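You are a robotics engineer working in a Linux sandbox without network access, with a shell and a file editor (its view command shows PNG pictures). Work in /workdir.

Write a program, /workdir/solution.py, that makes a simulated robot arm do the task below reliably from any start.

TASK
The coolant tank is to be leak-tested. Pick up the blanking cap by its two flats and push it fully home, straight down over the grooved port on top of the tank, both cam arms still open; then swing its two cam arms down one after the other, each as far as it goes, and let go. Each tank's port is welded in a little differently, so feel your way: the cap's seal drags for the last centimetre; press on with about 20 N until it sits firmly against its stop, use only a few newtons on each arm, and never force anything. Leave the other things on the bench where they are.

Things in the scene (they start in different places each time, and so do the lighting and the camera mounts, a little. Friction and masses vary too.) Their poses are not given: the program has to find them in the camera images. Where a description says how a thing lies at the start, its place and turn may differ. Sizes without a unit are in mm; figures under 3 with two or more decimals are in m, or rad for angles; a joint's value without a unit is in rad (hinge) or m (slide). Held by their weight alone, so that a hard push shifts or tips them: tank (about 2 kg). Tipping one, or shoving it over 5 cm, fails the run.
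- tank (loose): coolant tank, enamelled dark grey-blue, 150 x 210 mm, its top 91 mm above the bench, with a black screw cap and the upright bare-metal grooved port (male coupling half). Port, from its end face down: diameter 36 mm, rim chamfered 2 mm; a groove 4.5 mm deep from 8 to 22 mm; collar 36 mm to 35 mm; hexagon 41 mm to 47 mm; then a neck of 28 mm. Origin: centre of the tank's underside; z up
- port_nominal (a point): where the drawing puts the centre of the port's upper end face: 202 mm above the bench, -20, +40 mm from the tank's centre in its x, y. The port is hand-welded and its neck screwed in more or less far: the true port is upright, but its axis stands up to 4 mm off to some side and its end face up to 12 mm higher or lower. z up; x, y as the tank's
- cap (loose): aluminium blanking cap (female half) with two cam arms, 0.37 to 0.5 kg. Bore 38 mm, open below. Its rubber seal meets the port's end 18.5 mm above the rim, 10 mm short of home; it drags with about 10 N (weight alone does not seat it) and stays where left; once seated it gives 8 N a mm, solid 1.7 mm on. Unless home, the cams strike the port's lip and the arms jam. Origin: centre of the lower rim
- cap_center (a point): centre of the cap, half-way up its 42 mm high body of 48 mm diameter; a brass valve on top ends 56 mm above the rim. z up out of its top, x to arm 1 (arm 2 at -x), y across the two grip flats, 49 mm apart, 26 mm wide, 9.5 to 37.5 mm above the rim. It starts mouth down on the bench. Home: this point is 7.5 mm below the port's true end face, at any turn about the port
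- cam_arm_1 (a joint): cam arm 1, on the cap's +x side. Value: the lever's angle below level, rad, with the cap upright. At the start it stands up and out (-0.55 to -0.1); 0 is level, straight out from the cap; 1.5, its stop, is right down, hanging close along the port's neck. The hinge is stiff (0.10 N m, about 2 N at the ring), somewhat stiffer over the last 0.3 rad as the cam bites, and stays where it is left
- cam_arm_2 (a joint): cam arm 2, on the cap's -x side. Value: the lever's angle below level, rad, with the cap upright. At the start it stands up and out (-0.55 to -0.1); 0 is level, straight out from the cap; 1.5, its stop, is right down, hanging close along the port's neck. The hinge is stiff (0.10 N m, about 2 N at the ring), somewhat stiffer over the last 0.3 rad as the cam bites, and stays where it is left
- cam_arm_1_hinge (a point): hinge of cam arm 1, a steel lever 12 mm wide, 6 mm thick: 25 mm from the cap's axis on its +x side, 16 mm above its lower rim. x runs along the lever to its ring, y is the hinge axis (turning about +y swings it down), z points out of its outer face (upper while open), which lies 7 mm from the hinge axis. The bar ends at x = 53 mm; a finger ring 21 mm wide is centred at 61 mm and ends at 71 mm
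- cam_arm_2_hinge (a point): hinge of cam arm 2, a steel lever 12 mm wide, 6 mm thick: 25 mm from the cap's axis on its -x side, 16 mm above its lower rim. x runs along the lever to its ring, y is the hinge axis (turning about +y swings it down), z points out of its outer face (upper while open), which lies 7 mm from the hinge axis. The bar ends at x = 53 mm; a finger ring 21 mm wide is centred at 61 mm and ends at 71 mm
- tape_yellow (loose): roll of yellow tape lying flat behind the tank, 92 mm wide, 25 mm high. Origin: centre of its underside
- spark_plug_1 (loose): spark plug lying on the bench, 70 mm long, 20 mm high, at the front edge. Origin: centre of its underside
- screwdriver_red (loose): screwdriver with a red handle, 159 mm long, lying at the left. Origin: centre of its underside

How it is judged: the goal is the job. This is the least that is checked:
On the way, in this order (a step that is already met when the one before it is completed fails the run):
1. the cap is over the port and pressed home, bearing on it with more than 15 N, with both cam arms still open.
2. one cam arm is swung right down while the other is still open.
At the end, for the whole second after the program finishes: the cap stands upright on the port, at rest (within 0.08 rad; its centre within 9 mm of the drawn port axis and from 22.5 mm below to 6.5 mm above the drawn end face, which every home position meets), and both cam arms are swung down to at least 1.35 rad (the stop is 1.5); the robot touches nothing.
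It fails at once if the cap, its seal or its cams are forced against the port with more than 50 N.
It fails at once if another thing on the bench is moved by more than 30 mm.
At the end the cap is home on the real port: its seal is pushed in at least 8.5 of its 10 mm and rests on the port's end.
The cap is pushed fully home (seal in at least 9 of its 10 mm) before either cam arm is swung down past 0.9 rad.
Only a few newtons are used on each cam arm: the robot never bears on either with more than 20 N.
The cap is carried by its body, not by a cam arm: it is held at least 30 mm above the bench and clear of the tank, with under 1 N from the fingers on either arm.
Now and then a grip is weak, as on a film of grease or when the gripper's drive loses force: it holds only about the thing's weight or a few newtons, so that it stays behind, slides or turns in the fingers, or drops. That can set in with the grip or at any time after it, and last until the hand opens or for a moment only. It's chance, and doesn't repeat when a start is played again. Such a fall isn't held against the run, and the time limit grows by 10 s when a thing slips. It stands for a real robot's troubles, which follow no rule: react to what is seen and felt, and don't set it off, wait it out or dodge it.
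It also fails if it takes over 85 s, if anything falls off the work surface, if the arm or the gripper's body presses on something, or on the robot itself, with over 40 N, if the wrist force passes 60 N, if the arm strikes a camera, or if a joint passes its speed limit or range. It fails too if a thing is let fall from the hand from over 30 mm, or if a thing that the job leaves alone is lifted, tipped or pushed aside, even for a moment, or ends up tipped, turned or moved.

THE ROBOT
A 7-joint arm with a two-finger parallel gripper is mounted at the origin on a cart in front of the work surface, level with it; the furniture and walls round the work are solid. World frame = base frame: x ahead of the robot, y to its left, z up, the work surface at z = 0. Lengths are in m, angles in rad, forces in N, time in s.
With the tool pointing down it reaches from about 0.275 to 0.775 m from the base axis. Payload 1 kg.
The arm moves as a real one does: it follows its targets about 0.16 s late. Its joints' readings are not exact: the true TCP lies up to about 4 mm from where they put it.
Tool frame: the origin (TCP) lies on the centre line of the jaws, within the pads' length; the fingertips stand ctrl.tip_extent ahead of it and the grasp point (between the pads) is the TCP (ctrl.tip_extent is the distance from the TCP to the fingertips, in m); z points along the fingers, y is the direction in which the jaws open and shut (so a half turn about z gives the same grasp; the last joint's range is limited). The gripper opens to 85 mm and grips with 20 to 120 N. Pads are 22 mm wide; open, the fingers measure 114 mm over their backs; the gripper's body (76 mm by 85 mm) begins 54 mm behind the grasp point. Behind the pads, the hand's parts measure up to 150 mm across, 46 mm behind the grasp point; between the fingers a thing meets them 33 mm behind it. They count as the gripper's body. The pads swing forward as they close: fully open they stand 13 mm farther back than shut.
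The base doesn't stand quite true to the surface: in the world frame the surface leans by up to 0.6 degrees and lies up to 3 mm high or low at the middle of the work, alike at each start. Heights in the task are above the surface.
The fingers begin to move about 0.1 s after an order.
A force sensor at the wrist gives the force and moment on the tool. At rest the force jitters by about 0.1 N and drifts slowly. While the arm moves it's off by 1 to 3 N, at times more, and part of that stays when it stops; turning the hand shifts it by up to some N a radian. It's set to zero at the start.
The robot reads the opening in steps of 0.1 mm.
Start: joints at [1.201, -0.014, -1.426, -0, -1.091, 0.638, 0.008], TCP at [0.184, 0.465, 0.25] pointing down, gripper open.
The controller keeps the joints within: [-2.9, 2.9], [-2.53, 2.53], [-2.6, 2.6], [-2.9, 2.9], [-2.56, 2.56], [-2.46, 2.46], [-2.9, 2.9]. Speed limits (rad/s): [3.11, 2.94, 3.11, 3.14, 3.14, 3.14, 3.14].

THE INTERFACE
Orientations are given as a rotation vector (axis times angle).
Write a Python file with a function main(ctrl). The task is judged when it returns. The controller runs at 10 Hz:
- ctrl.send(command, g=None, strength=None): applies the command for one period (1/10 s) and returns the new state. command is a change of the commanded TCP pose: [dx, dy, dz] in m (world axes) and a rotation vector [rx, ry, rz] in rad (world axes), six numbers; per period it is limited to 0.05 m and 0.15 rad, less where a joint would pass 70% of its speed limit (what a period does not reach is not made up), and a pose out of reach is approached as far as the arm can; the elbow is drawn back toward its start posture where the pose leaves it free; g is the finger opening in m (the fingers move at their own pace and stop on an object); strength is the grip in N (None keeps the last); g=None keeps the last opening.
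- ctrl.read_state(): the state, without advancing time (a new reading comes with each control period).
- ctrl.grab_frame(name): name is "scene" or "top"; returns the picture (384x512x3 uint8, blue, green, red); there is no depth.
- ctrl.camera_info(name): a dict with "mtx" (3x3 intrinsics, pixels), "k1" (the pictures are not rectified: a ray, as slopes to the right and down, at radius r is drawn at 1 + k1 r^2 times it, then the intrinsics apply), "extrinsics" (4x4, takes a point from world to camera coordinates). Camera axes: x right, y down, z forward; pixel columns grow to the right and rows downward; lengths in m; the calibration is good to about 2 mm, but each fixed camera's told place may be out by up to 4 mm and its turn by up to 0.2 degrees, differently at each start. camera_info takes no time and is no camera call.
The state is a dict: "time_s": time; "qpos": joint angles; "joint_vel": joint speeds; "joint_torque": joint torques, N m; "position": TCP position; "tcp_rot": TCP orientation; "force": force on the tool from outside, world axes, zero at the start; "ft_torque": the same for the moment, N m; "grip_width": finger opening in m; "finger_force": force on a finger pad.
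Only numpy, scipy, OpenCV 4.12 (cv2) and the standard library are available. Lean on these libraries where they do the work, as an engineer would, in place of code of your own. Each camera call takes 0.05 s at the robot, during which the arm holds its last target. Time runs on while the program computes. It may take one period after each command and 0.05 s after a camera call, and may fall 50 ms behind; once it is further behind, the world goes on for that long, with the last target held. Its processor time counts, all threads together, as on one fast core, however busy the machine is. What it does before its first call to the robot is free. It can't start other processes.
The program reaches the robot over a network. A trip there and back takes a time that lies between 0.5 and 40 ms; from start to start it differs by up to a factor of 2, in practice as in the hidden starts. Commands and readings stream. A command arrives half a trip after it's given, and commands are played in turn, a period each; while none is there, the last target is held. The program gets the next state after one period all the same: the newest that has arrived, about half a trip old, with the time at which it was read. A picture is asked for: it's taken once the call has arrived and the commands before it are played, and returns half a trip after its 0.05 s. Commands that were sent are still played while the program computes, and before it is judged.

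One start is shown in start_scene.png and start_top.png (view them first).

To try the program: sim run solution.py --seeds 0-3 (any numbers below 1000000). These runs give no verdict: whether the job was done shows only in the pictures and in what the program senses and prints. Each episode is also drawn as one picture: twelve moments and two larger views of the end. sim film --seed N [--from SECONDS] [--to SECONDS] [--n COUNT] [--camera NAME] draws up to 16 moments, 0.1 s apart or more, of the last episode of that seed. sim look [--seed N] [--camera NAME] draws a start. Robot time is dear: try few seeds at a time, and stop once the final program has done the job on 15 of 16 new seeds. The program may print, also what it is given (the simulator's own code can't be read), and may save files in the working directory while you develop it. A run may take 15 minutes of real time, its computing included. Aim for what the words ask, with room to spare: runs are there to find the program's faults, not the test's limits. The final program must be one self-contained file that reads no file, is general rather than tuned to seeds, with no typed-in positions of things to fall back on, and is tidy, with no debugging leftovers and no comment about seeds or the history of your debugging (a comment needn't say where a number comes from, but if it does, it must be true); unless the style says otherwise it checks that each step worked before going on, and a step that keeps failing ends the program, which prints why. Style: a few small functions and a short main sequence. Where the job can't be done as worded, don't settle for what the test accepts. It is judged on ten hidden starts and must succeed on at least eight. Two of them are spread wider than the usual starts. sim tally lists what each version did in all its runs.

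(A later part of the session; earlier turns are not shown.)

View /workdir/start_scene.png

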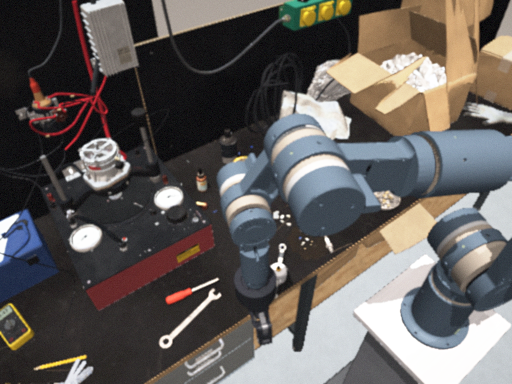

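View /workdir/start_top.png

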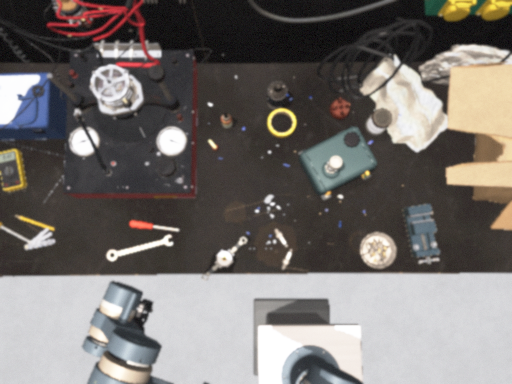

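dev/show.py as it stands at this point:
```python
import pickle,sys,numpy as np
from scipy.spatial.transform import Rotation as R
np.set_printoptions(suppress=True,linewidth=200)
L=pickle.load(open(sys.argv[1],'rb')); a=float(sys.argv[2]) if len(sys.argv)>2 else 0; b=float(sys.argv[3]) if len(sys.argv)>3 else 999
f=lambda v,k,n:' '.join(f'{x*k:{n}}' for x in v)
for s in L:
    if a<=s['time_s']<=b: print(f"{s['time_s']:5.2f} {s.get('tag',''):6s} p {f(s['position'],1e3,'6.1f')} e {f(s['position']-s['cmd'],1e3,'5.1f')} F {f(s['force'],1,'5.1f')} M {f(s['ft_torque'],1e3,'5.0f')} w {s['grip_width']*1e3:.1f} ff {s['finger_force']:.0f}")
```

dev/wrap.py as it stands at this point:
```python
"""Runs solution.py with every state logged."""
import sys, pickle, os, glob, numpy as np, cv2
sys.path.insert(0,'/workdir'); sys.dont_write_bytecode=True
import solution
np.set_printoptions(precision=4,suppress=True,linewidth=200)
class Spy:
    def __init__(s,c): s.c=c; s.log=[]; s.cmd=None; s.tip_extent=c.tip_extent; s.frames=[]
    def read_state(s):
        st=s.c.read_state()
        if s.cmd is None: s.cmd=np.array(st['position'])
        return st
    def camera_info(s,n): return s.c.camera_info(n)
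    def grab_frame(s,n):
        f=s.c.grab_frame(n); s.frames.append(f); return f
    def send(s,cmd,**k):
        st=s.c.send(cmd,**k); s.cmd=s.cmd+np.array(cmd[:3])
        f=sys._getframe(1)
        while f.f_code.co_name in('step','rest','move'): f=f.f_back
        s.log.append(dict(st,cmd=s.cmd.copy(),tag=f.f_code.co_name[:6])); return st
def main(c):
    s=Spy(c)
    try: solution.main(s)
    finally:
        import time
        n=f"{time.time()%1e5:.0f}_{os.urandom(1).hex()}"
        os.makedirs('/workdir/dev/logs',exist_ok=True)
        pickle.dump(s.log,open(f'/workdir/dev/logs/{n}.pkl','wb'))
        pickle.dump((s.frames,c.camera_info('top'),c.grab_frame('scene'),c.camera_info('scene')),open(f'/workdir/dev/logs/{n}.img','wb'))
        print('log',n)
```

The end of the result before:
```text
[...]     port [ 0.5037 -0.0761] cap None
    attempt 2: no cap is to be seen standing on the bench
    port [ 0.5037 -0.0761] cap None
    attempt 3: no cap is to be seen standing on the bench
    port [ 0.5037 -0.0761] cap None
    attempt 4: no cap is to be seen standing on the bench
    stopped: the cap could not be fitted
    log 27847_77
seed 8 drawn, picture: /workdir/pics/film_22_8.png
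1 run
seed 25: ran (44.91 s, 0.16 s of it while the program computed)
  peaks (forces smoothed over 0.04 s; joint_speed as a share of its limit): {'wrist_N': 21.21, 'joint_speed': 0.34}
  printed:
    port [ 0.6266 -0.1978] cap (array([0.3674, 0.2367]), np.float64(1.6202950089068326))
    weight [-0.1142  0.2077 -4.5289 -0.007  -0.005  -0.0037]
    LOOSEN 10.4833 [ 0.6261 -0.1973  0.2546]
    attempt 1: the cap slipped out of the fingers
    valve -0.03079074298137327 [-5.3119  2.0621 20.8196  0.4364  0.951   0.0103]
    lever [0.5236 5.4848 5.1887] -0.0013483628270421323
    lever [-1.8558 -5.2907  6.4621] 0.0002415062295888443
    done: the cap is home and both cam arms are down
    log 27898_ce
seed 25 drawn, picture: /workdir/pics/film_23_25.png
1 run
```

```bash
cd /workdir; python3 -c "
import cv2,numpy as np
T=[];S=[]
for s in ('20_4','21_37','22_8','23_25'):
    a=cv2.imread(f'pics/film_{s}.png')
    T.append(cv2.resize(a[800:1000,260:500],None,fx=2,fy=2,interpolation=cv2.INTER_CUBIC)); S.append(cv2.resize(a[780:980,820:1060],None,fx=2,fy=2,interpolation=cv2.INTER_CUBIC))
o=np.vstack([np.hstack(T),np.hstack(S)]); cv2.imwrite('/tmp/a.png',(255*(o/255.)**0.6).astype(np.uint8))
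"; S(){ python3 dev/show.py dev/logs/$1.pkl $2 $3 | cut -c1-108 | sed 's/  */ /g'; echo; }; S 27817_91 12 16.5|tail -32; S 27817_91 23 40 | awk 'NR%2==0'; S 27817_91 47 52
```

View /tmp/a.png

```text
13.08 clear_ p 185.9 462.2 250.4 e 1.6 -2.2 0.8 F -0.7 -0.2 -0.6 M 14 2 -0 w 85.0 ff 0
13.18 clear_ p 184.9 463.6 250.2 e 0.6 -0.8 0.5 F 0.1 -0.5 0.3 M -4 -7 -5 w 85.0 ff 0
13.66 pick_u p 184.5 464.6 250.3 e -0.8 1.4 1.0 F 0.3 0.0 0.1 M -6 -6 3 w 85.0 ff 0
13.76 pick_u p 184.5 464.6 250.3 e -3.8 5.2 2.2 F 0.0 0.3 0.3 M -2 -6 10 w 85.0 ff 0
13.86 pick_u p 185.5 464.0 250.1 e -7.6 10.5 3.7 F -0.7 0.4 -0.3 M 23 32 7 w 85.0 ff 0
13.96 pick_u p 189.7 460.3 248.0 e -10.0 15.0 4.2 F -0.4 0.4 -0.8 M 44 12 7 w 85.0 ff 0
14.06 pick_u p 195.2 452.2 245.3 e -12.5 16.9 4.5 F -1.0 0.3 -0.7 M 12 13 8 w 85.0 ff 0
14.16 pick_u p 202.4 442.8 243.0 e -14.8 19.3 5.8 F 0.1 -0.8 0.9 M 12 19 3 w 85.0 ff 0
14.26 pick_u p 211.1 432.3 240.2 e -17.0 22.3 7.1 F 0.5 -0.3 -0.4 M 19 7 7 w 85.0 ff 0
14.36 pick_u p 220.9 420.2 236.6 e -19.1 25.0 8.0 F 0.5 -0.4 0.5 M 20 9 20 w 85.0 ff 0
14.46 pick_u p 232.0 406.5 232.4 e -21.0 27.5 8.8 F -0.0 2.0 0.8 M 17 7 17 w 85.0 ff 0
14.56 pick_u p 244.2 391.4 227.8 e -22.6 29.6 9.4 F -1.8 -0.7 1.7 M 20 18 4 w 85.0 ff 0
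14.66 pick_u p 257.4 375.1 222.9 e -24.0 31.4 10.0 F 0.9 -0.1 0.4 M 20 14 10 w 85.0 ff 0
14.76 pick_u p 271.4 357.8 217.6 e -25.2 33.0 10.5 F 0.7 0.0 0.8 M 11 2 16 w 85.0 ff 0
14.86 pick_u p 286.1 339.6 212.0 e -26.2 34.2 10.9 F -0.1 -1.2 0.5 M 15 -5 22 w 85.0 ff 0
14.96 pick_u p 301.4 320.6 206.2 e -26.9 35.2 11.2 F 0.6 -0.7 1.8 M 21 -5 18 w 85.0 ff 0
15.06 pick_u p 317.1 301.0 200.3 e -27.5 35.8 11.4 F 0.4 1.0 0.6 M 22 -6 18 w 85.0 ff 0
15.16 pick_u p 332.4 280.6 194.1 e -28.4 35.6 11.4 F 1.1 1.7 1.1 M 17 -9 12 w 85.0 ff 0
15.26 pick_u p 347.8 260.0 189.0 e -29.2 35.1 12.4 F -0.5 -0.9 -1.0 M 2 -7 30 w 85.0 ff 0
15.36 pick_u p 364.5 240.3 185.0 e -28.5 35.3 14.4 F -1.5 -1.0 1.2 M 2 -14 29 w 85.0 ff 0
15.46 pick_u p 380.8 220.4 179.5 e -28.0 35.0 14.9 F 1.3 -0.3 0.6 M 4 -28 33 w 85.0 ff 0
15.56 pick_u p 396.0 200.4 172.6 e -27.9 33.9 13.7 F 3.3 0.2 -1.8 M 2 -27 24 w 85.0 ff 0
15.66 pick_u p 409.5 180.4 164.3 e -29.0 31.9 11.0 F 2.4 2.7 -2.7 M 5 -19 19 w 85.0 ff 0
15.76 pick_u p 423.6 161.5 157.6 e -28.7 30.3 9.6 F 1.1 1.3 -2.2 M -14 -20 19 w 85.0 ff 0
15.86 pick_u p 438.2 143.9 152.5 e -27.1 28.9 9.4 F 0.9 -1.0 -0.7 M 9 -36 18 w 85.0 ff 0
15.96 pick_u p 452.3 127.4 147.5 e -25.0 27.1 8.9 F 1.4 -1.3 -0.2 M 0 -30 12 w 85.0 ff 0
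16.06 pick_u p 465.6 111.9 142.7 e -22.5 25.0 8.2 F 1.7 1.7 -1.2 M -7 -32 11 w 85.0 ff 0
16.16 pick_u p 477.4 97.5 138.3 e -20.2 22.5 7.4 F 1.8 -0.2 -1.0 M -2 -39 17 w 85.0 ff 0
16.26 pick_u p 487.7 84.5 134.4 e -18.0 19.6 6.6 F -0.1 -1.0 -1.4 M -16 -27 14 w 85.0 ff 0
16.36 pick_u p 496.8 73.2 130.9 e -15.4 16.4 5.6 F 1.7 0.8 -0.2 M -12 -37 8 w 85.0 ff 0
16.46 pick_u p 504.4 63.7 128.0 e -12.6 12.8 4.5 F 0.5 -0.2 -1.5 M 0 -47 4 w 85.0 ff 0

23.16 touch_ p 546.6 -73.6 269.7 e 0.2 0.3 4.5 F 1.8 -0.1 -5.4 M 8 -45 -4 w 48.1 ff 72
23.36 touch_ p 546.6 -73.6 265.7 e 0.2 0.2 4.1 F 1.7 -0.7 -5.3 M 10 -44 -2 w 48.1 ff 72
23.56 touch_ p 546.5 -73.6 262.0 e 0.1 0.2 4.0 F 2.4 -1.0 -4.1 M 2 -39 0 w 48.1 ff 72
23.76 touch_ p 546.5 -73.6 257.9 e 0.1 0.2 3.5 F 1.7 -0.4 -5.1 M 9 -32 0 w 48.1 ff 72
23.96 touch_ p 546.4 -73.6 254.8 e 0.0 0.2 2.2 F 1.4 -0.3 -4.8 M 3 -28 14 w 48.1 ff 72
24.16 touch_ p 546.6 -73.6 253.1 e 0.2 0.2 2.3 F 2.0 -0.3 -4.4 M 7 -28 -6 w 48.1 ff 72
24.36 touch_ p 546.6 -73.6 251.3 e 0.2 0.2 2.3 F 2.0 -0.2 -4.9 M 12 -37 -1 w 48.1 ff 72
24.56 touch_ p 546.6 -73.6 249.5 e 0.2 0.2 2.3 F 2.3 -0.2 -4.2 M 9 -43 -5 w 48.1 ff 72
24.76 touch_ p 546.5 -73.6 247.4 e 0.1 0.2 2.0 F 1.9 -0.2 -5.0 M 7 -40 -8 w 48.1 ff 72
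24.96 touch_ p 546.6 -73.6 245.9 e 0.2 0.2 2.3 F 2.0 0.3 -2.0 M 9 32 -10 w 48.1 ff 73
25.16 glide_ p 546.8 -73.7 245.2 e 0.4 0.2 2.9 F -0.5 0.4 10.2 M 52 499 -11 w 48.1 ff 74
25.36 glide_ p 546.9 -73.7 244.9 e 1.3 0.3 1.8 F -1.9 0.5 16.8 M 52 725 -8 w 48.1 ff 75
25.56 glide_ p 546.9 -73.8 244.9 e 2.0 -0.1 0.3 F -1.6 1.6 17.7 M 332 664 -11 w 48.1 ff 75
25.76 glide_ p 546.9 -73.8 244.9 e 2.3 -0.9 -1.1 F -1.6 1.7 17.6 M 333 673 -9 w 48.1 ff 75
25.96 glide_ p 546.9 -73.8 244.9 e 2.6 -1.6 -2.5 F -1.6 1.4 15.4 M 352 648 2 w 48.1 ff 75
26.16 glide_ p 546.9 -73.8 245.2 e 2.9 -2.3 -3.3 F 0.2 1.0 9.1 M 202 279 -5 w 48.1 ff 74
26.36 glide_ p 546.8 -73.8 245.4 e 3.2 -2.9 -3.5 F 2.2 1.0 3.8 M 159 -91 -8 w 48.1 ff 74
26.56 glide_ p 544.8 -72.5 246.8 e 2.0 -1.3 -1.9 F 1.8 -0.8 -4.9 M 19 -37 11 w 48.1 ff 73
26.76 glide_ p 543.5 -71.4 248.4 e 0.7 -0.2 0.5 F 1.9 -0.2 -4.7 M 10 -39 1 w 48.1 ff 73
26.96 glide_ p 543.0 -71.1 248.2 e 0.2 0.1 1.1 F 2.3 -0.6 -4.9 M 2 -47 -1 w 48.1 ff 73
27.16 glide_ p 542.5 -71.0 247.5 e -0.3 0.3 1.2 F 1.9 -0.2 -4.9 M 9 -45 -5 w 48.1 ff 73
27.36 glide_ p 542.0 -70.9 246.8 e -0.8 0.3 1.3 F 1.9 -0.2 -4.7 M 11 -31 -8 w 48.1 ff 73
27.56 glide_ p 542.4 -70.9 246.1 e -0.4 0.3 1.3 F 1.8 -0.2 -3.7 M 12 -3 -11 w 48.1 ff 73
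27.76 glide_ p 542.6 -70.9 245.6 e -0.2 0.3 1.5 F 1.0 -0.2 0.7 M 29 157 -1 w 48.1 ff 73
27.96 glide_ p 542.7 -71.0 245.4 e 0.2 0.0 1.4 F 1.1 -0.4 4.0 M 38 232 4 w 48.1 ff 73
28.16 glide_ p 542.6 -70.8 245.4 e 0.7 -0.3 1.2 F 1.1 -1.7 5.0 M -228 120 4 w 48.1 ff 73
28.36 glide_ p 542.6 -70.3 245.4 e 1.0 -0.6 1.1 F 2.0 -1.9 4.8 M -312 -93 2 w 48.1 ff 73
28.56 glide_ p 542.4 -69.5 245.4 e 1.0 -0.6 1.0 F 1.9 -1.9 5.0 M -275 -50 3 w 48.1 ff 73
28.76 glide_ p 542.3 -68.7 245.4 e 0.9 -0.6 0.8 F 1.6 -1.8 4.5 M -268 -46 2 w 48.1 ff 73
28.96 glide_ p 542.3 -67.9 245.4 e 0.7 -0.6 0.7 F 2.3 -1.7 5.2 M -282 -105 6 w 48.1 ff 73
29.16 glide_ p 542.2 -67.1 245.4 e 0.8 -0.6 0.4 F 1.6 -1.8 6.0 M -313 -24 3 w 48.1 ff 73
29.36 glide_ p 542.2 -66.3 245.5 e 0.8 -0.6 0.2 F 2.2 -1.6 4.1 M -241 -69 -6 w 48.1 ff 74
29.56 glide_ p 541.8 -65.5 245.6 e 0.7 -0.4 0.4 F 2.6 -0.5 0.7 M -129 -126 -2 w 48.1 ff 73
29.76 glide_ p 541.1 -64.8 245.6 e 0.7 -0.2 0.6 F 2.6 -0.9 0.8 M -73 -194 8 w 48.1 ff 73
29.96 glide_ p 540.3 -64.3 245.6 e -0.1 -0.4 0.8 F 2.5 -0.4 1.2 M -127 -159 -7 w 48.1 ff 73
30.16 glide_ p 540.0 -63.6 245.5 e -0.4 0.3 0.8 F 1.5 0.2 2.3 M 36 23 -20 w 48.1 ff 73
30.36 glide_ p 540.0 -63.5 245.4 e 0.2 0.8 0.8 F 1.0 0.6 2.6 M 87 173 -30 w 48.1 ff 73
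30.56 glide_ p 540.0 -63.5 245.4 e 0.9 1.1 0.7 F 1.6 0.4 3.8 M 88 75 -25 w 48.1 ff 73
30.76 glide_ p 539.6 -63.5 245.4 e 1.3 1.2 0.7 F 2.7 1.1 2.7 M 223 -194 -27 w 48.1 ff 73
30.96 glide_ p 538.7 -63.4 245.3 e 1.2 1.2 0.7 F 3.0 0.9 2.9 M 149 -236 -21 w 48.1 ff 73
31.16 glide_ p 537.6 -64.0 245.3 e 0.8 0.6 0.6 F 2.4 0.9 3.1 M 219 -179 -9 w 48.1 ff 73
31.36 glide_ p 537.0 -64.2 245.2 e 0.1 0.1 0.7 F 2.4 -0.0 2.5 M 51 -248 -9 w 48.1 ff 73
31.56 glide_ p 536.9 -64.1 245.2 e -0.7 -0.2 0.7 F 2.5 0.2 2.6 M 33 -239 -10 w 48.1 ff 73
31.76 glide_ p 536.9 -64.1 245.2 e -1.5 -0.4 0.8 F 2.4 0.1 2.4 M 43 -232 -5 w 48.1 ff 73
31.96 glide_ p 537.1 -64.2 245.3 e -2.1 -0.5 0.9 F 0.2 0.3 2.4 M 99 209 -7 w 48.1 ff 73
32.16 glide_ p 538.1 -64.3 245.2 e -1.9 -0.9 0.8 F -0.6 1.2 5.1 M 227 417 -17 w 48.1 ff 73
32.36 glide_ p 539.3 -64.0 245.2 e -1.4 -0.8 0.6 F -0.0 1.2 5.5 M 303 384 -27 w 48.1 ff 74
32.56 glide_ p 539.8 -63.7 245.3 e -0.3 -1.0 0.5 F 0.2 0.6 4.0 M 108 258 -18 w 48.1 ff 74
32.76 glide_ p 540.1 -63.1 245.4 e 0.3 0.1 0.5 F 1.0 -0.0 3.2 M 6 102 -30 w 48.1 ff 74
32.96 glide_ p 540.1 -63.1 245.4 e 0.2 0.9 0.5 F 0.7 0.1 2.8 M 30 180 -24 w 48.1 ff 74
33.16 press_ p 540.2 -63.1 245.4 e 0.1 -0.0 1.2 F 0.6 0.8 2.5 M 130 236 -16 w 48.1 ff 74
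33.36 press_ p 540.4 -63.1 245.4 e 0.3 -0.0 2.6 F 0.6 1.1 2.1 M 223 238 -11 w 48.1 ff 74
33.56 press_ p 540.6 -63.1 245.2 e 0.5 -0.0 3.8 F 0.3 1.3 7.5 M 248 283 -20 w 48.1 ff 74
33.76 press_ p 540.7 -63.0 244.8 e 0.6 0.1 3.9 F -1.6 0.7 17.6 M 212 632 -30 w 48.1 ff 75
33.96 press_ p 540.8 -63.0 244.8 e 0.6 0.1 3.7 F -2.0 0.8 19.2 M 226 729 -31 w 48.1 ff 75
34.16 glide_ p 540.8 -63.0 244.8 e 0.7 -0.3 2.7 F -2.0 0.7 19.1 M 223 732 -33 w 48.1 ff 75
34.36 glide_ p 540.8 -62.6 244.8 e 0.8 -0.7 1.1 F -0.1 -0.7 17.7 M -13 338 -24 w 48.1 ff 75
34.56 glide_ p 541.1 -60.8 244.6 e 1.0 0.3 -0.1 F 3.6 3.4 4.2 M 708 -439 23 w 48.1 ff 74
34.76 glide_ p 541.2 -60.2 244.6 e 0.8 0.2 -0.1 F 2.9 1.7 1.7 M 368 -299 -3 w 48.1 ff 73
34.96 glide_ p 541.2 -59.5 244.5 e 0.2 0.3 0.0 F 2.3 0.9 -1.2 M 203 -180 4 w 48.1 ff 73
35.16 glide_ p 541.2 -59.0 244.5 e -0.2 0.2 0.5 F 1.8 -0.1 -2.9 M 97 -96 8 w 48.1 ff 73
35.36 glide_ p 541.4 -58.5 244.1 e -0.0 0.8 0.7 F 1.9 0.5 -3.3 M 246 -116 16 w 48.1 ff 73
35.56 glide_ p 541.6 -58.4 243.9 e 0.2 0.9 1.1 F 2.2 0.8 -2.3 M 315 -188 27 w 48.1 ff 73
35.76 glide_ p 541.6 -58.5 243.8 e 0.2 0.7 1.5 F 2.3 2.2 -1.5 M 572 -228 24 w 48.1 ff 73
35.96 glide_ p 541.6 -58.6 243.8 e 0.1 0.5 1.9 F 2.5 2.8 -0.7 M 709 -260 40 w 48.1 ff 73
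36.16 glide_ p 541.6 -58.6 243.7 e -0.1 -0.2 2.2 F 2.5 2.8 0.1 M 725 -246 33 w 48.1 ff 73
36.36 glide_ p 542.2 -58.1 243.2 e -0.1 -0.6 2.0 F 2.4 2.1 -0.4 M 564 -272 30 w 48.1 ff 73
36.56 glide_ p 542.3 -57.3 242.5 e -0.4 -0.4 1.7 F 2.7 2.2 -0.3 M 490 -291 18 w 48.1 ff 73
36.76 glide_ p 542.5 -56.6 241.6 e -0.9 -0.3 1.2 F 3.3 2.1 -3.7 M 401 -244 14 w 48.1 ff 73
36.96 glide_ p 542.9 -56.1 240.4 e -0.8 -0.1 0.7 F 2.5 0.4 -4.5 M 149 -137 4 w 48.1 ff 73
37.16 press_ p 543.1 -56.0 239.8 e 0.2 0.1 0.9 F 2.4 -0.8 -4.6 M 31 -61 6 w 48.1 ff 73
37.36 press_ p 542.8 -56.0 238.1 e -0.1 0.2 0.8 F 2.4 0.4 -4.3 M 106 -113 8 w 48.1 ff 73
37.56 press_ p 542.9 -56.0 236.8 e -0.0 0.2 1.0 F 2.2 0.3 -4.7 M 89 -92 2 w 48.1 ff 73
37.76 press_ p 542.9 -56.0 235.3 e -0.0 0.2 1.2 F 2.4 -0.1 -4.4 M 37 -67 -0 w 48.1 ff 73
37.96 press_ p 542.9 -56.0 233.9 e -0.0 0.2 1.4 F 2.2 0.0 -4.7 M 4 -35 2 w 48.1 ff 73
38.16 press_ p 543.0 -56.0 232.5 e 0.0 0.1 1.6 F 1.8 -0.3 -4.4 M 5 -33 8 w 48.1 ff 73
38.36 press_ p 543.0 -56.0 231.1 e 0.1 0.1 1.8 F 1.8 -0.4 -4.7 M 8 -32 9 w 48.1 ff 73
38.56 press_ p 543.0 -56.0 229.7 e 0.1 0.1 2.0 F 1.5 -1.1 -4.6 M 6 -23 11 w 48.1 ff 73
38.76 press_ p 543.1 -56.0 228.3 e 0.2 0.1 2.2 F 2.0 -0.8 -4.5 M -35 -99 18 w 48.1 ff 73
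38.96 press_ p 543.6 -56.1 227.1 e 0.6 0.1 2.6 F 2.6 -0.8 -3.6 M -192 -267 21 w 48.1 ff 73
39.16 press_ p 543.6 -56.1 226.0 e 0.7 0.2 3.0 F 2.3 -4.9 1.4 M -1015 -142 33 w 48.1 ff 73
39.36 press_ p 543.6 -56.6 224.9 e 0.6 0.6 3.4 F 2.2 -4.9 0.2 M -1045 -57 11 w 48.1 ff 73
39.56 press_ p 543.4 -56.5 223.4 e 0.3 1.5 3.5 F 1.4 -5.5 1.3 M -1073 -18 23 w 48.1 ff 73
39.76 press_ p 543.4 -56.8 223.0 e 0.4 2.1 4.4 F -0.2 -2.4 9.5 M -518 373 -12 w 48.1 ff 74
39.96 press_ p 543.5 -57.0 222.7 e 0.5 1.8 4.5 F -1.3 -0.2 15.7 M -85 612 -33 w 48.1 ff 75
47.06 swing_ p 533.8 -122.9 265.4 e -0.4 -0.8 7.0 F 2.1 0.3 -0.1 M -245 -6 -20 w 0.0 ff 0
47.16 swing_ p 534.2 -121.7 261.8 e 0.4 2.8 5.9 F 2.5 -0.5 1.5 M -161 1 -4 w 0.0 ff 1
47.26 swing_ p 534.1 -122.2 258.9 e 0.7 4.6 5.9 F 2.4 -0.3 2.0 M -157 11 -15 w 0.0 ff 1
47.36 swing_ p 534.3 -123.0 256.9 e 1.2 5.9 7.0 F 1.7 -0.0 1.8 M -149 43 0 w 0.0 ff 1
47.46 swing_ p 534.2 -125.1 254.0 e 1.3 5.5 7.3 F 0.8 -0.1 2.1 M -72 13 -6 w 0.0 ff 1
47.56 swing_ p 533.6 -127.6 250.2 e 0.9 4.6 6.8 F 1.6 1.6 0.9 M 61 -41 -10 w 0.0 ff 1
47.66 swing_ p 533.1 -129.7 246.4 e 0.6 3.6 6.5 F 2.4 -0.9 1.4 M -166 13 3 w 0.0 ff 0
47.76 swing_ p 532.8 -131.9 242.8 e 0.5 2.4 6.6 F 1.4 -0.5 0.9 M -155 13 -10 w 0.0 ff 0
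47.86 swing_ p 532.7 -133.3 239.4 e 0.4 1.6 6.8 F 1.5 -0.6 0.9 M -240 17 -10 w 0.0 ff 0
47.96 swing_ p 532.5 -134.3 235.8 e 0.3 1.0 7.0 F 2.2 -1.1 0.4 M -273 14 -6 w 0.0 ff 0
48.06 swing_ p 532.5 -134.8 232.1 e 0.2 0.5 7.0 F 1.6 -1.5 0.6 M -313 25 -12 w 0.0 ff 0
48.16 swing_ p 532.4 -135.0 228.3 e 0.1 0.0 7.0 F 1.8 -0.1 0.6 M -271 14 -18 w 0.0 ff 0
48.26 swing_ p 532.3 -134.9 224.5 e -0.1 -0.5 6.9 F 1.6 -0.0 -0.8 M -401 44 -5 w 0.0 ff 1
48.36 swing_ p 532.3 -135.6 220.7 e -0.0 -1.2 5.7 F 0.7 -5.0 2.0 M -996 173 24 w 0.0 ff 2
48.46 swing_ p 532.5 -136.0 217.7 e 0.2 -1.5 5.2 F 1.9 -4.9 0.4 M -968 76 -21 w 0.0 ff 2
48.56 swing_ p 532.3 -135.8 214.9 e -0.0 -1.5 4.9 F 1.2 -5.6 0.1 M -1089 120 -6 w 0.0 ff 2
48.66 swing_ p 532.2 -135.7 212.3 e -0.2 -1.6 4.9 F 1.0 -4.6 -0.8 M -1034 143 -4 w 0.0 ff 2
48.76 swing_ p 532.1 -135.6 209.6 e -0.4 -1.9 4.9 F 1.3 -5.4 -1.3 M -1111 152 17 w 0.0 ff 2
48.86 swing_ p 532.1 -135.3 207.0 e -0.4 -2.3 5.0 F 0.8 -5.9 -0.3 M -1175 186 25 w 0.0 ff 3
48.96 swing_ p 532.3 -134.5 204.4 e -0.4 -2.3 5.1 F 0.7 -5.4 -1.9 M -1272 190 19 w 0.0 ff 3
49.06 swing_ p 532.5 -133.4 201.7 e -0.4 -2.2 5.1 F 1.2 -5.1 -0.8 M -1138 134 5 w 0.0 ff 2
49.16 swing_ p 532.7 -132.1 198.9 e -0.3 -2.1 5.1 F 0.5 -4.4 -2.3 M -1148 142 2 w 0.0 ff 2
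49.26 swing_ p 532.9 -130.9 196.3 e -0.3 -2.3 5.2 F 1.5 -4.8 -1.0 M -1075 141 -0 w 0.0 ff 2
49.36 swing_ p 533.1 -129.5 193.8 e -0.3 -2.6 5.3 F 0.9 -5.2 -0.1 M -986 144 12 w -0.0 ff 2
49.46 swing_ p 533.4 -128.1 191.3 e -0.3 -3.1 5.4 F 0.7 -5.4 0.4 M -957 160 25 w -0.0 ff 2
49.56 swing_ p 533.6 -126.3 188.6 e -0.4 -3.5 5.3 F 0.9 -5.3 -0.6 M -967 165 28 w -0.0 ff 2
49.66 push_t p 533.7 -124.3 185.8 e -0.3 -1.9 2.9 F 1.2 -4.7 -1.3 M -955 133 27 w -0.0 ff 2
49.76 push_t p 533.6 -122.8 183.9 e -0.6 -0.9 1.4 F 1.1 -3.6 -1.8 M -927 169 17 w -0.0 ff 2
49.86 push_t p 533.9 -122.2 183.2 e -0.4 -1.1 1.3 F 0.6 -4.9 -1.2 M -999 186 29 w -0.0 ff 2
49.96 push_t p 534.2 -121.8 182.7 e -0.2 -1.2 1.3 F 0.8 -5.1 -1.6 M -1015 169 30 w -0.0 ff 2
50.06 push_t p 534.2 -121.2 182.0 e -0.2 -1.1 1.1 F 1.0 -4.6 -1.4 M -999 172 20 w -0.0 ff 2
50.16 push_t p 534.2 -120.6 181.4 e -0.3 -1.1 0.9 F 0.4 -4.7 -1.7 M -1005 170 13 w -0.0 ff 2
50.26 push_t p 534.3 -120.1 180.9 e -0.3 -1.1 0.9 F 0.8 -4.7 -1.8 M -1014 165 23 w -0.0 ff 2
50.36 push_t p 534.3 -119.5 180.3 e -0.3 -1.1 0.8 F 1.1 -5.1 -2.2 M -1020 152 22 w -0.0 ff 2
50.46 push_t p 534.4 -118.9 179.7 e -0.3 -1.0 0.6 F 0.8 -5.0 -2.5 M -1018 162 28 w -0.0 ff 2
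50.56 push_t p 534.4 -118.4 179.2 e -0.4 -1.0 0.5 F 0.8 -5.3 -2.7 M -1058 166 31 w -0.0 ff 3
50.66 push_t p 534.6 -117.6 178.8 e -0.2 -0.6 0.5 F 0.9 -4.6 -1.9 M -994 167 34 w -0.0 ff 2
50.76 push_t p 534.7 -117.0 178.4 e -0.2 -0.6 0.5 F 0.9 -5.3 -1.9 M -1027 167 33 w -0.0 ff 2
50.86 push_t p 534.7 -116.5 177.9 e -0.3 -0.5 0.4 F 0.4 -5.1 -1.8 M -1029 172 36 w -0.0 ff 2
50.96 push_t p 534.9 -116.0 177.5 e -0.2 -0.5 0.4 F 0.7 -4.6 -2.3 M -1014 167 28 w -0.0 ff 2
51.06 push_t p 535.0 -115.5 177.0 e -0.2 -0.6 0.4 F 0.4 -4.7 -2.1 M -1027 172 24 w -0.0 ff 2
51.16 push_t p 535.1 -115.0 176.5 e -0.2 -0.6 0.4 F 0.3 -4.8 -2.1 M -1046 170 25 w -0.0 ff 2
51.26 push_t p 535.1 -114.4 176.0 e -0.2 -0.5 0.2 F 0.5 -4.9 -2.5 M -1029 172 20 w -0.0 ff 2
51.36 push_t p 535.1 -113.8 175.6 e -0.2 -0.4 0.2 F 0.9 -4.7 -2.2 M -1024 177 27 w -0.0 ff 2
51.46 push_t p 535.3 -113.4 175.6 e -0.1 -0.4 0.6 F 0.5 -4.6 -2.5 M -1038 184 29 w -0.0 ff 2
51.56 push_t p 535.5 -113.0 175.7 e -0.0 -0.5 1.0 F 0.6 -4.8 -2.3 M -1034 184 26 w -0.0 ff 3
51.66 push_t p 535.6 -112.6 175.5 e 0.0 -0.5 1.2 F 0.6 -4.9 -2.1 M -1028 174 26 w -0.0 ff 2
51.76 push_t p 535.7 -112.1 175.1 e 0.0 -0.5 1.3 F 1.0 -4.6 -2.3 M -1037 171 24 w -0.0 ff 2
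51.86 push_t p 535.7 -111.7 174.7 e 0.0 -0.5 1.3 F 1.1 -4.4 -2.3 M -1037 171 23 w -0.0 ff 2
51.96 push_t p 535.8 -111.2 174.4 e 0.0 -0.5 1.3 F 0.9 -4.9 -2.8 M -1041 171 21 w -0.0 ff 2
```

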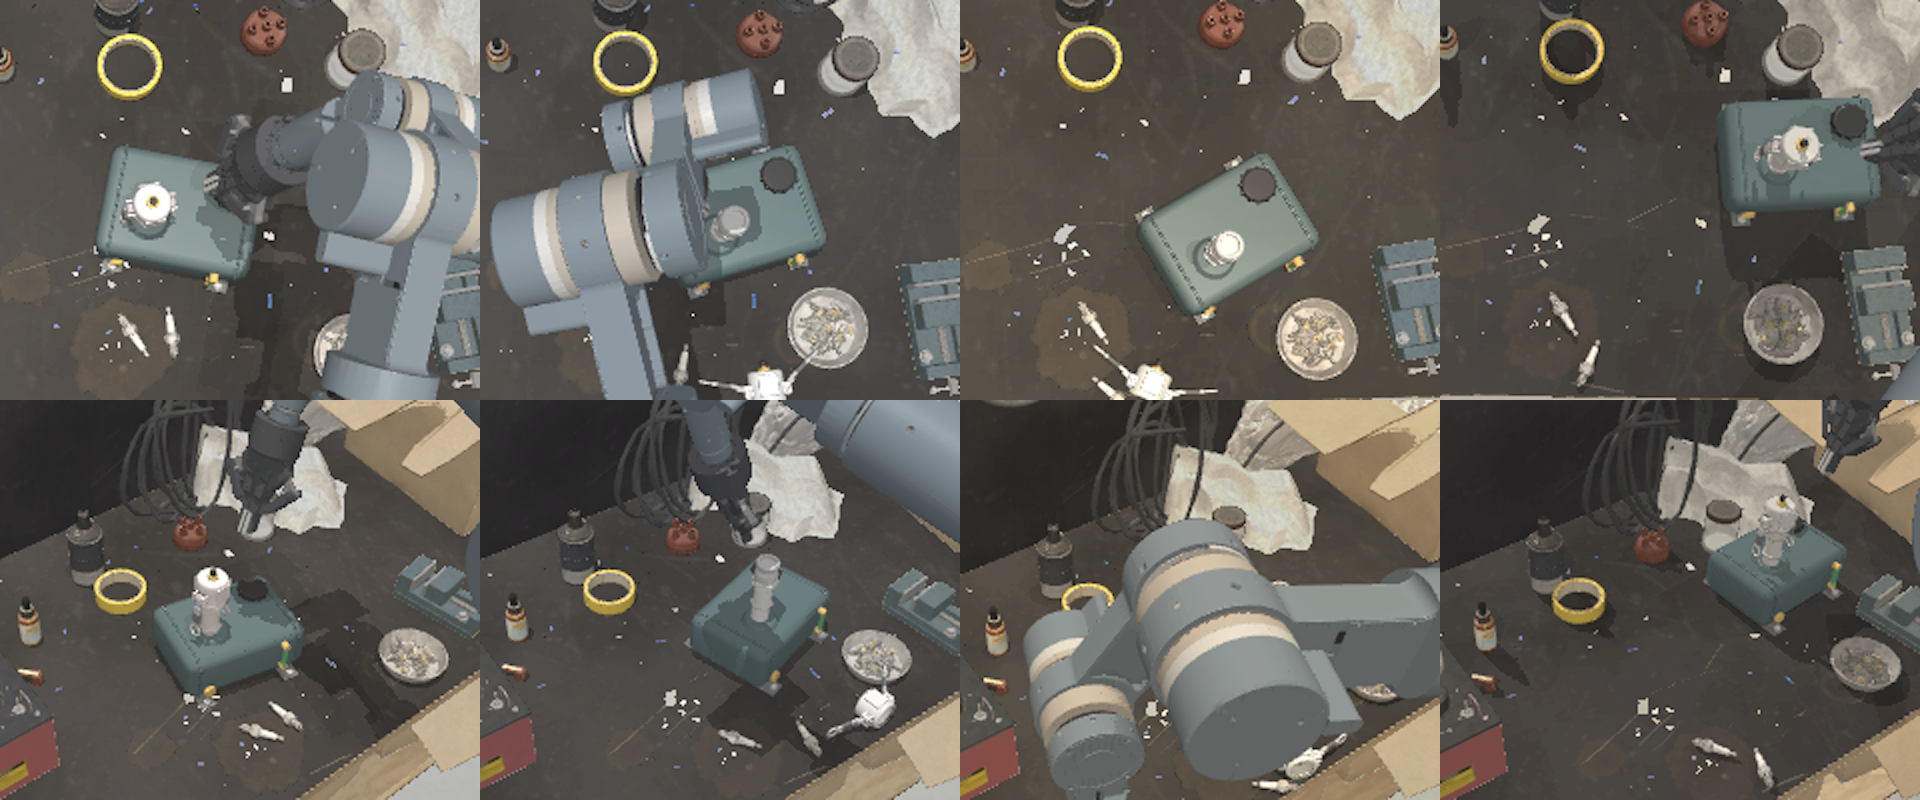

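```bash
cd /workdir; python3 -c "
import cv2,numpy as np,pickle
T=[]
for n in ('27817_91','27847_77','27898_ce'):
    fr=pickle.load(open(f'dev/logs/{n}.img','rb'))[0]
    T.append(cv2.resize(np.mean(fr[3:6],0).astype(np.uint8)[140:290,240:400],None,fx=4,fy=4,interpolation=cv2.INTER_CUBIC))
cv2.imwrite('/tmp/a.png',np.hstack(T))
"; sim film --seed 37 --from 7.9 --to 9.0 --n 4 --camera scene; sim film --seed 37 --from 16 --to 56 --n 16 --camera scene;S(){ python3 dev/show.py dev/logs/$1.pkl $2 $3 | cut -c1-108 | sed 's/  */ /g'; echo; }; S 27817_91 17.5 21 | awk 'NR%2==0';  S 27817_91 40 46 | awk 'NR%2==0'; S 27817_91 52 63 | awk 'NR%3==0'
```

View /tmp/a.png

View /workdir/pics/part_4_37.png

```text
picture: /workdir/pics/part_3_37.png
picture: /workdir/pics/part_4_37.png
17.66 close_ p 520.6 46.2 39.6 e -0.4 0.3 8.6 F 1.5 -0.0 -0.5 M -5 -25 10 w 85.0 ff 0
17.86 close_ p 520.9 46.1 32.3 e -0.1 0.3 1.3 F 2.1 0.6 -0.7 M 4 -31 -5 w 85.0 ff 0
18.06 close_ p 521.6 46.2 32.3 e 0.6 0.3 1.3 F 2.0 0.4 -0.2 M 5 -27 2 w 85.0 ff 0
18.26 close_ p 521.6 46.2 32.3 e 0.6 0.3 -1.2 F 1.9 0.4 -0.0 M -4 -24 8 w 85.0 ff 0
18.46 close_ p 521.6 46.2 32.3 e 0.6 0.3 -1.2 F 1.9 0.5 -0.0 M -0 -17 4 w 68.1 ff 0
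18.66 close_ p 520.8 46.1 32.2 e -0.2 0.2 -1.3 F 1.9 -0.0 -0.4 M 16 -15 5 w 54.1 ff 0
18.86 close_ p 520.3 46.0 32.3 e -0.7 0.2 -1.2 F 0.8 0.9 7.6 M 94 179 19 w 48.1 ff 71
19.06 close_ p 520.3 46.0 32.3 e -0.7 0.2 -1.2 F 0.9 0.9 7.6 M 93 184 22 w 48.1 ff 71
19.26 pick_u p 520.3 46.0 32.3 e -0.7 0.2 -5.6 F 1.7 1.0 6.8 M 117 13 20 w 48.1 ff 71
19.46 pick_u p 516.5 45.6 38.1 e -4.6 -0.2 -24.7 F 1.0 0.1 -7.1 M 8 18 13 w 48.1 ff 72
19.66 pick_u p 520.8 46.0 66.8 e -0.2 0.2 -20.8 F 0.8 1.1 -4.5 M 27 -53 -0 w 48.1 ff 72
19.86 pick_u p 522.5 46.2 89.3 e 1.5 0.3 -2.7 F 1.8 0.0 -3.6 M 11 -29 10 w 48.1 ff 72
20.06 pick_u p 521.0 46.0 92.1 e -0.0 0.2 0.1 F 1.8 0.4 -4.8 M 16 -22 0 w 48.1 ff 72
20.26 pick_u p 520.7 46.0 92.0 e -0.3 0.2 0.0 F 1.8 0.7 -4.8 M 33 -39 -11 w 48.1 ff 72
20.46 pick_u p 521.0 46.0 92.4 e -0.0 0.2 0.4 F 1.9 0.7 -5.1 M 23 -39 -7 w 48.1 ff 72
20.66 pick_u p 521.1 46.0 92.5 e 0.1 0.2 0.5 F 1.9 0.7 -5.0 M 28 -42 -2 w 48.1 ff 72
20.86 move_t p 519.9 45.9 95.7 e -1.1 0.1 -25.1 F 0.9 -0.7 -6.9 M 19 -54 7 w 48.1 ff 72

40.16 press_ p 543.5 -57.1 222.6 e 0.5 1.8 4.4 F -1.7 -0.1 17.4 M -67 709 -38 w 48.1 ff 75
40.36 ease_o p 543.5 -57.1 222.6 e -0.0 -0.0 -0.0 F -1.9 0.1 17.3 M -72 721 -40 w 48.1 ff 75
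40.56 let_go p 543.4 -57.1 222.3 e -0.1 0.0 -0.3 F 1.6 -0.4 -0.6 M 5 -21 -4 w 58.7 ff 0
40.76 let_go p 543.1 -57.0 221.9 e -0.4 0.0 -0.8 F 2.0 -0.3 -0.1 M 0 -17 1 w 84.6 ff 0
40.96 press_ p 543.8 -57.1 222.9 e 0.4 0.2 -3.3 F 2.6 -0.0 0.2 M -5 -31 -5 w 85.0 ff 0
41.16 press_ p 543.4 -56.7 229.5 e 0.2 2.2 -18.7 F 1.4 0.3 -1.8 M -6 -36 -7 w 85.0 ff 0
41.36 press_ p 543.6 -58.3 250.9 e 0.7 2.4 -23.9 F 2.0 -1.3 1.0 M -11 -37 -10 w 85.0 ff 0
41.56 press_ p 543.9 -60.6 276.1 e 1.1 1.0 -11.5 F 2.6 -0.3 -0.1 M -7 -32 -7 w 85.0 ff 0
41.76 press_ p 543.5 -61.4 287.2 e 0.7 0.3 -0.4 F 2.0 -0.3 -0.0 M -10 -38 -8 w 75.0 ff 0
41.96 touch_ p 542.7 -61.4 287.4 e -0.1 0.3 -0.2 F 1.8 -0.6 -0.1 M -8 -16 2 w 46.1 ff 0
42.16 touch_ p 542.6 -61.4 287.4 e -0.2 0.3 -0.2 F 1.6 -0.7 -0.1 M -17 -25 8 w 14.5 ff 0
42.36 touch_ p 542.8 -61.4 288.4 e -0.0 0.3 2.5 F 2.3 -0.4 -0.1 M -13 -32 1 w 0.0 ff 0
42.56 touch_ p 542.8 -61.2 288.4 e 0.0 0.5 6.2 F 1.9 -0.2 -0.0 M -7 -26 -3 w 0.0 ff 0
42.76 touch_ p 542.5 -61.2 283.8 e -0.4 0.5 5.1 F 1.2 -0.1 -0.5 M -16 -26 -3 w 0.0 ff 0
42.96 touch_ p 542.5 -61.2 278.9 e -0.3 0.5 3.9 F 1.7 -1.0 -0.5 M -14 -27 6 w 0.0 ff 0
43.16 touch_ p 542.8 -61.2 275.1 e -0.0 0.5 3.7 F 2.2 0.3 -0.2 M -7 -31 -7 w 0.0 ff 0
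43.36 touch_ p 542.9 -61.2 271.6 e 0.1 0.5 2.9 F 2.1 0.2 0.1 M -10 -33 -11 w 0.0 ff 0
43.56 touch_ p 543.1 -61.2 269.5 e 0.2 0.4 2.6 F 1.8 -0.5 2.8 M 1 -4 -4 w 0.0 ff 1
43.76 press_ p 543.3 -61.3 268.0 e 0.5 0.4 2.7 F 1.4 -0.9 0.8 M -76 -20 9 w 0.0 ff 0
43.96 press_ p 543.3 -61.3 266.5 e 0.5 0.4 2.8 F 1.1 -0.9 9.6 M -161 134 -10 w 0.0 ff 4
44.16 press_ p 543.7 -61.3 266.3 e 0.9 0.3 3.4 F 0.5 -1.4 15.7 M -299 311 -17 w 0.0 ff 6
44.36 press_ p 543.9 -61.3 266.1 e 1.1 0.3 3.7 F -0.0 -1.8 18.6 M -378 399 -21 w 0.0 ff 8
44.56 press_ p 544.0 -61.4 266.1 e 1.2 0.3 3.8 F -0.2 -1.8 20.2 M -409 444 -30 w 0.0 ff 8
44.76 press_ p 544.0 -61.4 266.1 e 1.2 0.3 3.9 F -0.4 -1.8 20.6 M -414 465 -26 w 0.0 ff 8
44.96 press_ p 544.0 -61.4 266.1 e 0.8 0.2 -6.3 F -0.5 -1.7 20.6 M -422 467 -28 w 0.0 ff 8
45.16 press_ p 543.3 -61.3 273.6 e -0.6 0.1 -14.4 F 2.0 -1.0 0.5 M -10 -36 -12 w 0.0 ff 0
45.36 swing_ p 545.2 -61.7 291.1 e 2.0 4.6 0.6 F 3.0 0.2 1.1 M 20 -32 4 w 0.0 ff 0
45.56 swing_ p 543.4 -69.5 291.3 e 4.7 24.7 3.6 F 1.9 1.9 0.7 M 26 -34 -10 w 0.0 ff 0
45.76 swing_ p 537.8 -97.5 287.6 e 3.6 24.7 2.7 F 1.1 2.2 -1.1 M -7 -42 -22 w 0.0 ff 0
45.96 swing_ p 533.8 -123.8 284.4 e 0.4 3.3 -0.0 F 1.6 0.8 -0.1 M -277 21 -19 w 0.0 ff 0
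52.26 swing_ p 535.7 -110.5 173.6 e 0.5 4.2 -0.9 F 1.2 -4.3 -4.7 M -1119 167 15 w -0.0 ff 3
52.56 swing_ p 534.7 -122.6 180.8 e 2.5 12.6 -0.9 F 2.6 0.9 0.2 M -227 20 -17 w 0.0 ff 0
52.86 move_t p 532.3 -133.2 193.7 e 0.1 2.1 -32.4 F 1.6 -0.2 -1.5 M -260 5 -8 w 0.0 ff 0
53.16 move_t p 532.6 -136.5 253.6 e 0.4 -1.3 -34.6 F 2.1 -0.8 0.0 M -241 17 -8 w 0.0 ff 0
53.46 swing_ p 533.5 -135.1 292.2 e -0.4 -12.0 -1.3 F 2.7 0.7 0.3 M -252 7 -18 w 0.0 ff 0
53.76 swing_ p 536.4 -105.8 294.1 e -4.4 -30.6 4.0 F 0.8 -0.3 0.3 M -166 -9 -12 w 0.0 ff 0
54.06 swing_ p 542.7 -51.6 292.3 e -5.9 -29.9 6.1 F 1.7 -0.5 -2.7 M 41 -29 17 w 0.0 ff 0
54.36 swing_ p 547.9 -6.3 287.5 e -4.3 -10.0 3.1 F 1.5 0.5 -0.7 M 220 -57 -7 w 0.0 ff 0
54.66 swing_ p 551.2 3.0 286.2 e -1.0 -0.7 1.8 F 1.8 -0.4 -0.3 M 208 -48 14 w 0.0 ff 0
54.96 swing_ p 552.1 3.2 285.4 e -0.0 0.2 4.7 F 1.9 -0.4 -0.0 M 222 -48 16 w 0.0 ff 0
55.26 swing_ p 552.7 3.1 278.4 e 0.9 2.2 8.8 F 2.1 -0.1 0.3 M 223 -72 -7 w 0.0 ff 0
55.56 swing_ p 551.9 0.3 265.0 e 0.4 1.5 6.6 F 2.1 -0.1 1.1 M 219 -44 -5 w 0.0 ff 0
55.86 swing_ p 552.2 0.1 256.6 e -0.3 -5.4 6.7 F 1.4 -0.2 -0.5 M 206 -56 7 w 0.0 ff 0
56.16 swing_ p 553.0 7.3 247.0 e -0.1 -2.7 7.2 F 2.6 0.6 -0.4 M 222 -67 2 w 0.0 ff 0
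56.46 swing_ p 553.4 11.3 235.8 e 0.0 -0.7 7.0 F 2.3 -0.5 -0.9 M 226 -73 2 w 0.0 ff 0
56.76 swing_ p 553.5 12.2 224.6 e 0.2 1.1 7.0 F 1.6 -0.1 0.7 M 222 -56 -4 w 0.0 ff 0
57.06 swing_ p 553.3 12.3 215.0 e 0.1 1.2 5.0 F 1.8 0.2 0.3 M 219 -47 1 w 0.0 ff 0
57.36 swing_ p 553.4 11.9 207.3 e 0.3 2.2 5.3 F 1.6 -0.3 -0.4 M 214 -60 15 w 0.0 ff 0
57.66 swing_ p 553.1 9.0 199.1 e 0.4 2.3 5.3 F 1.7 0.4 0.1 M 221 -47 -0 w 0.0 ff 0
57.96 swing_ p 552.5 5.0 190.9 e 0.6 3.4 5.1 F 1.2 1.2 -0.3 M 356 -52 -6 w 0.0 ff 0
58.26 push_t p 551.6 0.9 183.4 e 0.1 2.1 0.7 F 1.7 4.9 2.3 M 788 -120 -4 w -0.0 ff 2
58.56 push_t p 551.4 -0.7 181.7 e 0.1 2.0 0.3 F 2.1 4.4 2.3 M 829 -73 -14 w -0.0 ff 2
58.86 push_t p 550.9 -2.5 179.8 e -0.2 2.0 -0.1 F 2.4 4.7 2.5 M 891 -77 -28 w -0.0 ff 3
59.16 push_t p 550.7 -4.8 179.2 e -0.1 1.3 0.7 F 1.9 4.1 1.1 M 876 28 -65 w -0.0 ff 2
59.46 push_t p 550.8 -6.6 178.6 e 0.3 1.3 1.4 F 1.6 4.6 2.7 M 821 35 -64 w -0.0 ff 2
59.76 push_t p 550.6 -8.2 176.8 e 0.3 1.4 1.1 F 2.4 4.5 0.2 M 930 -115 -5 w -0.0 ff 2
60.06 push_t p 550.4 -10.0 175.9 e 0.3 1.0 1.4 F 1.5 4.3 0.5 M 889 -63 -23 w -0.0 ff 2
60.36 push_t p 550.2 -11.2 174.7 e 0.3 1.1 1.3 F 2.1 4.5 1.0 M 897 -80 -22 w -0.0 ff 2
60.66 push_t p 550.0 -12.5 173.5 e 0.2 0.6 0.8 F 1.9 4.0 0.9 M 886 -89 -4 w -0.0 ff 2
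60.96 swing_ p 549.9 -12.7 173.3 e -1.2 -8.5 -2.4 F 2.0 3.8 0.9 M 848 -97 -2 w -0.0 ff 2
61.26 swing_ p 553.2 2.7 181.8 e -0.2 -9.3 0.5 F 0.9 -0.5 -0.5 M 225 -57 18 w 0.0 ff 0
61.56 move_t p 553.4 11.3 192.3 e -0.1 -0.7 -33.5 F 2.0 1.7 -1.4 M 242 -66 -2 w 0.0 ff 0
61.86 move_t p 554.4 14.2 253.6 e 1.0 2.2 -34.6 F 2.7 -0.0 1.6 M 231 -57 -4 w 0.0 ff 0
```

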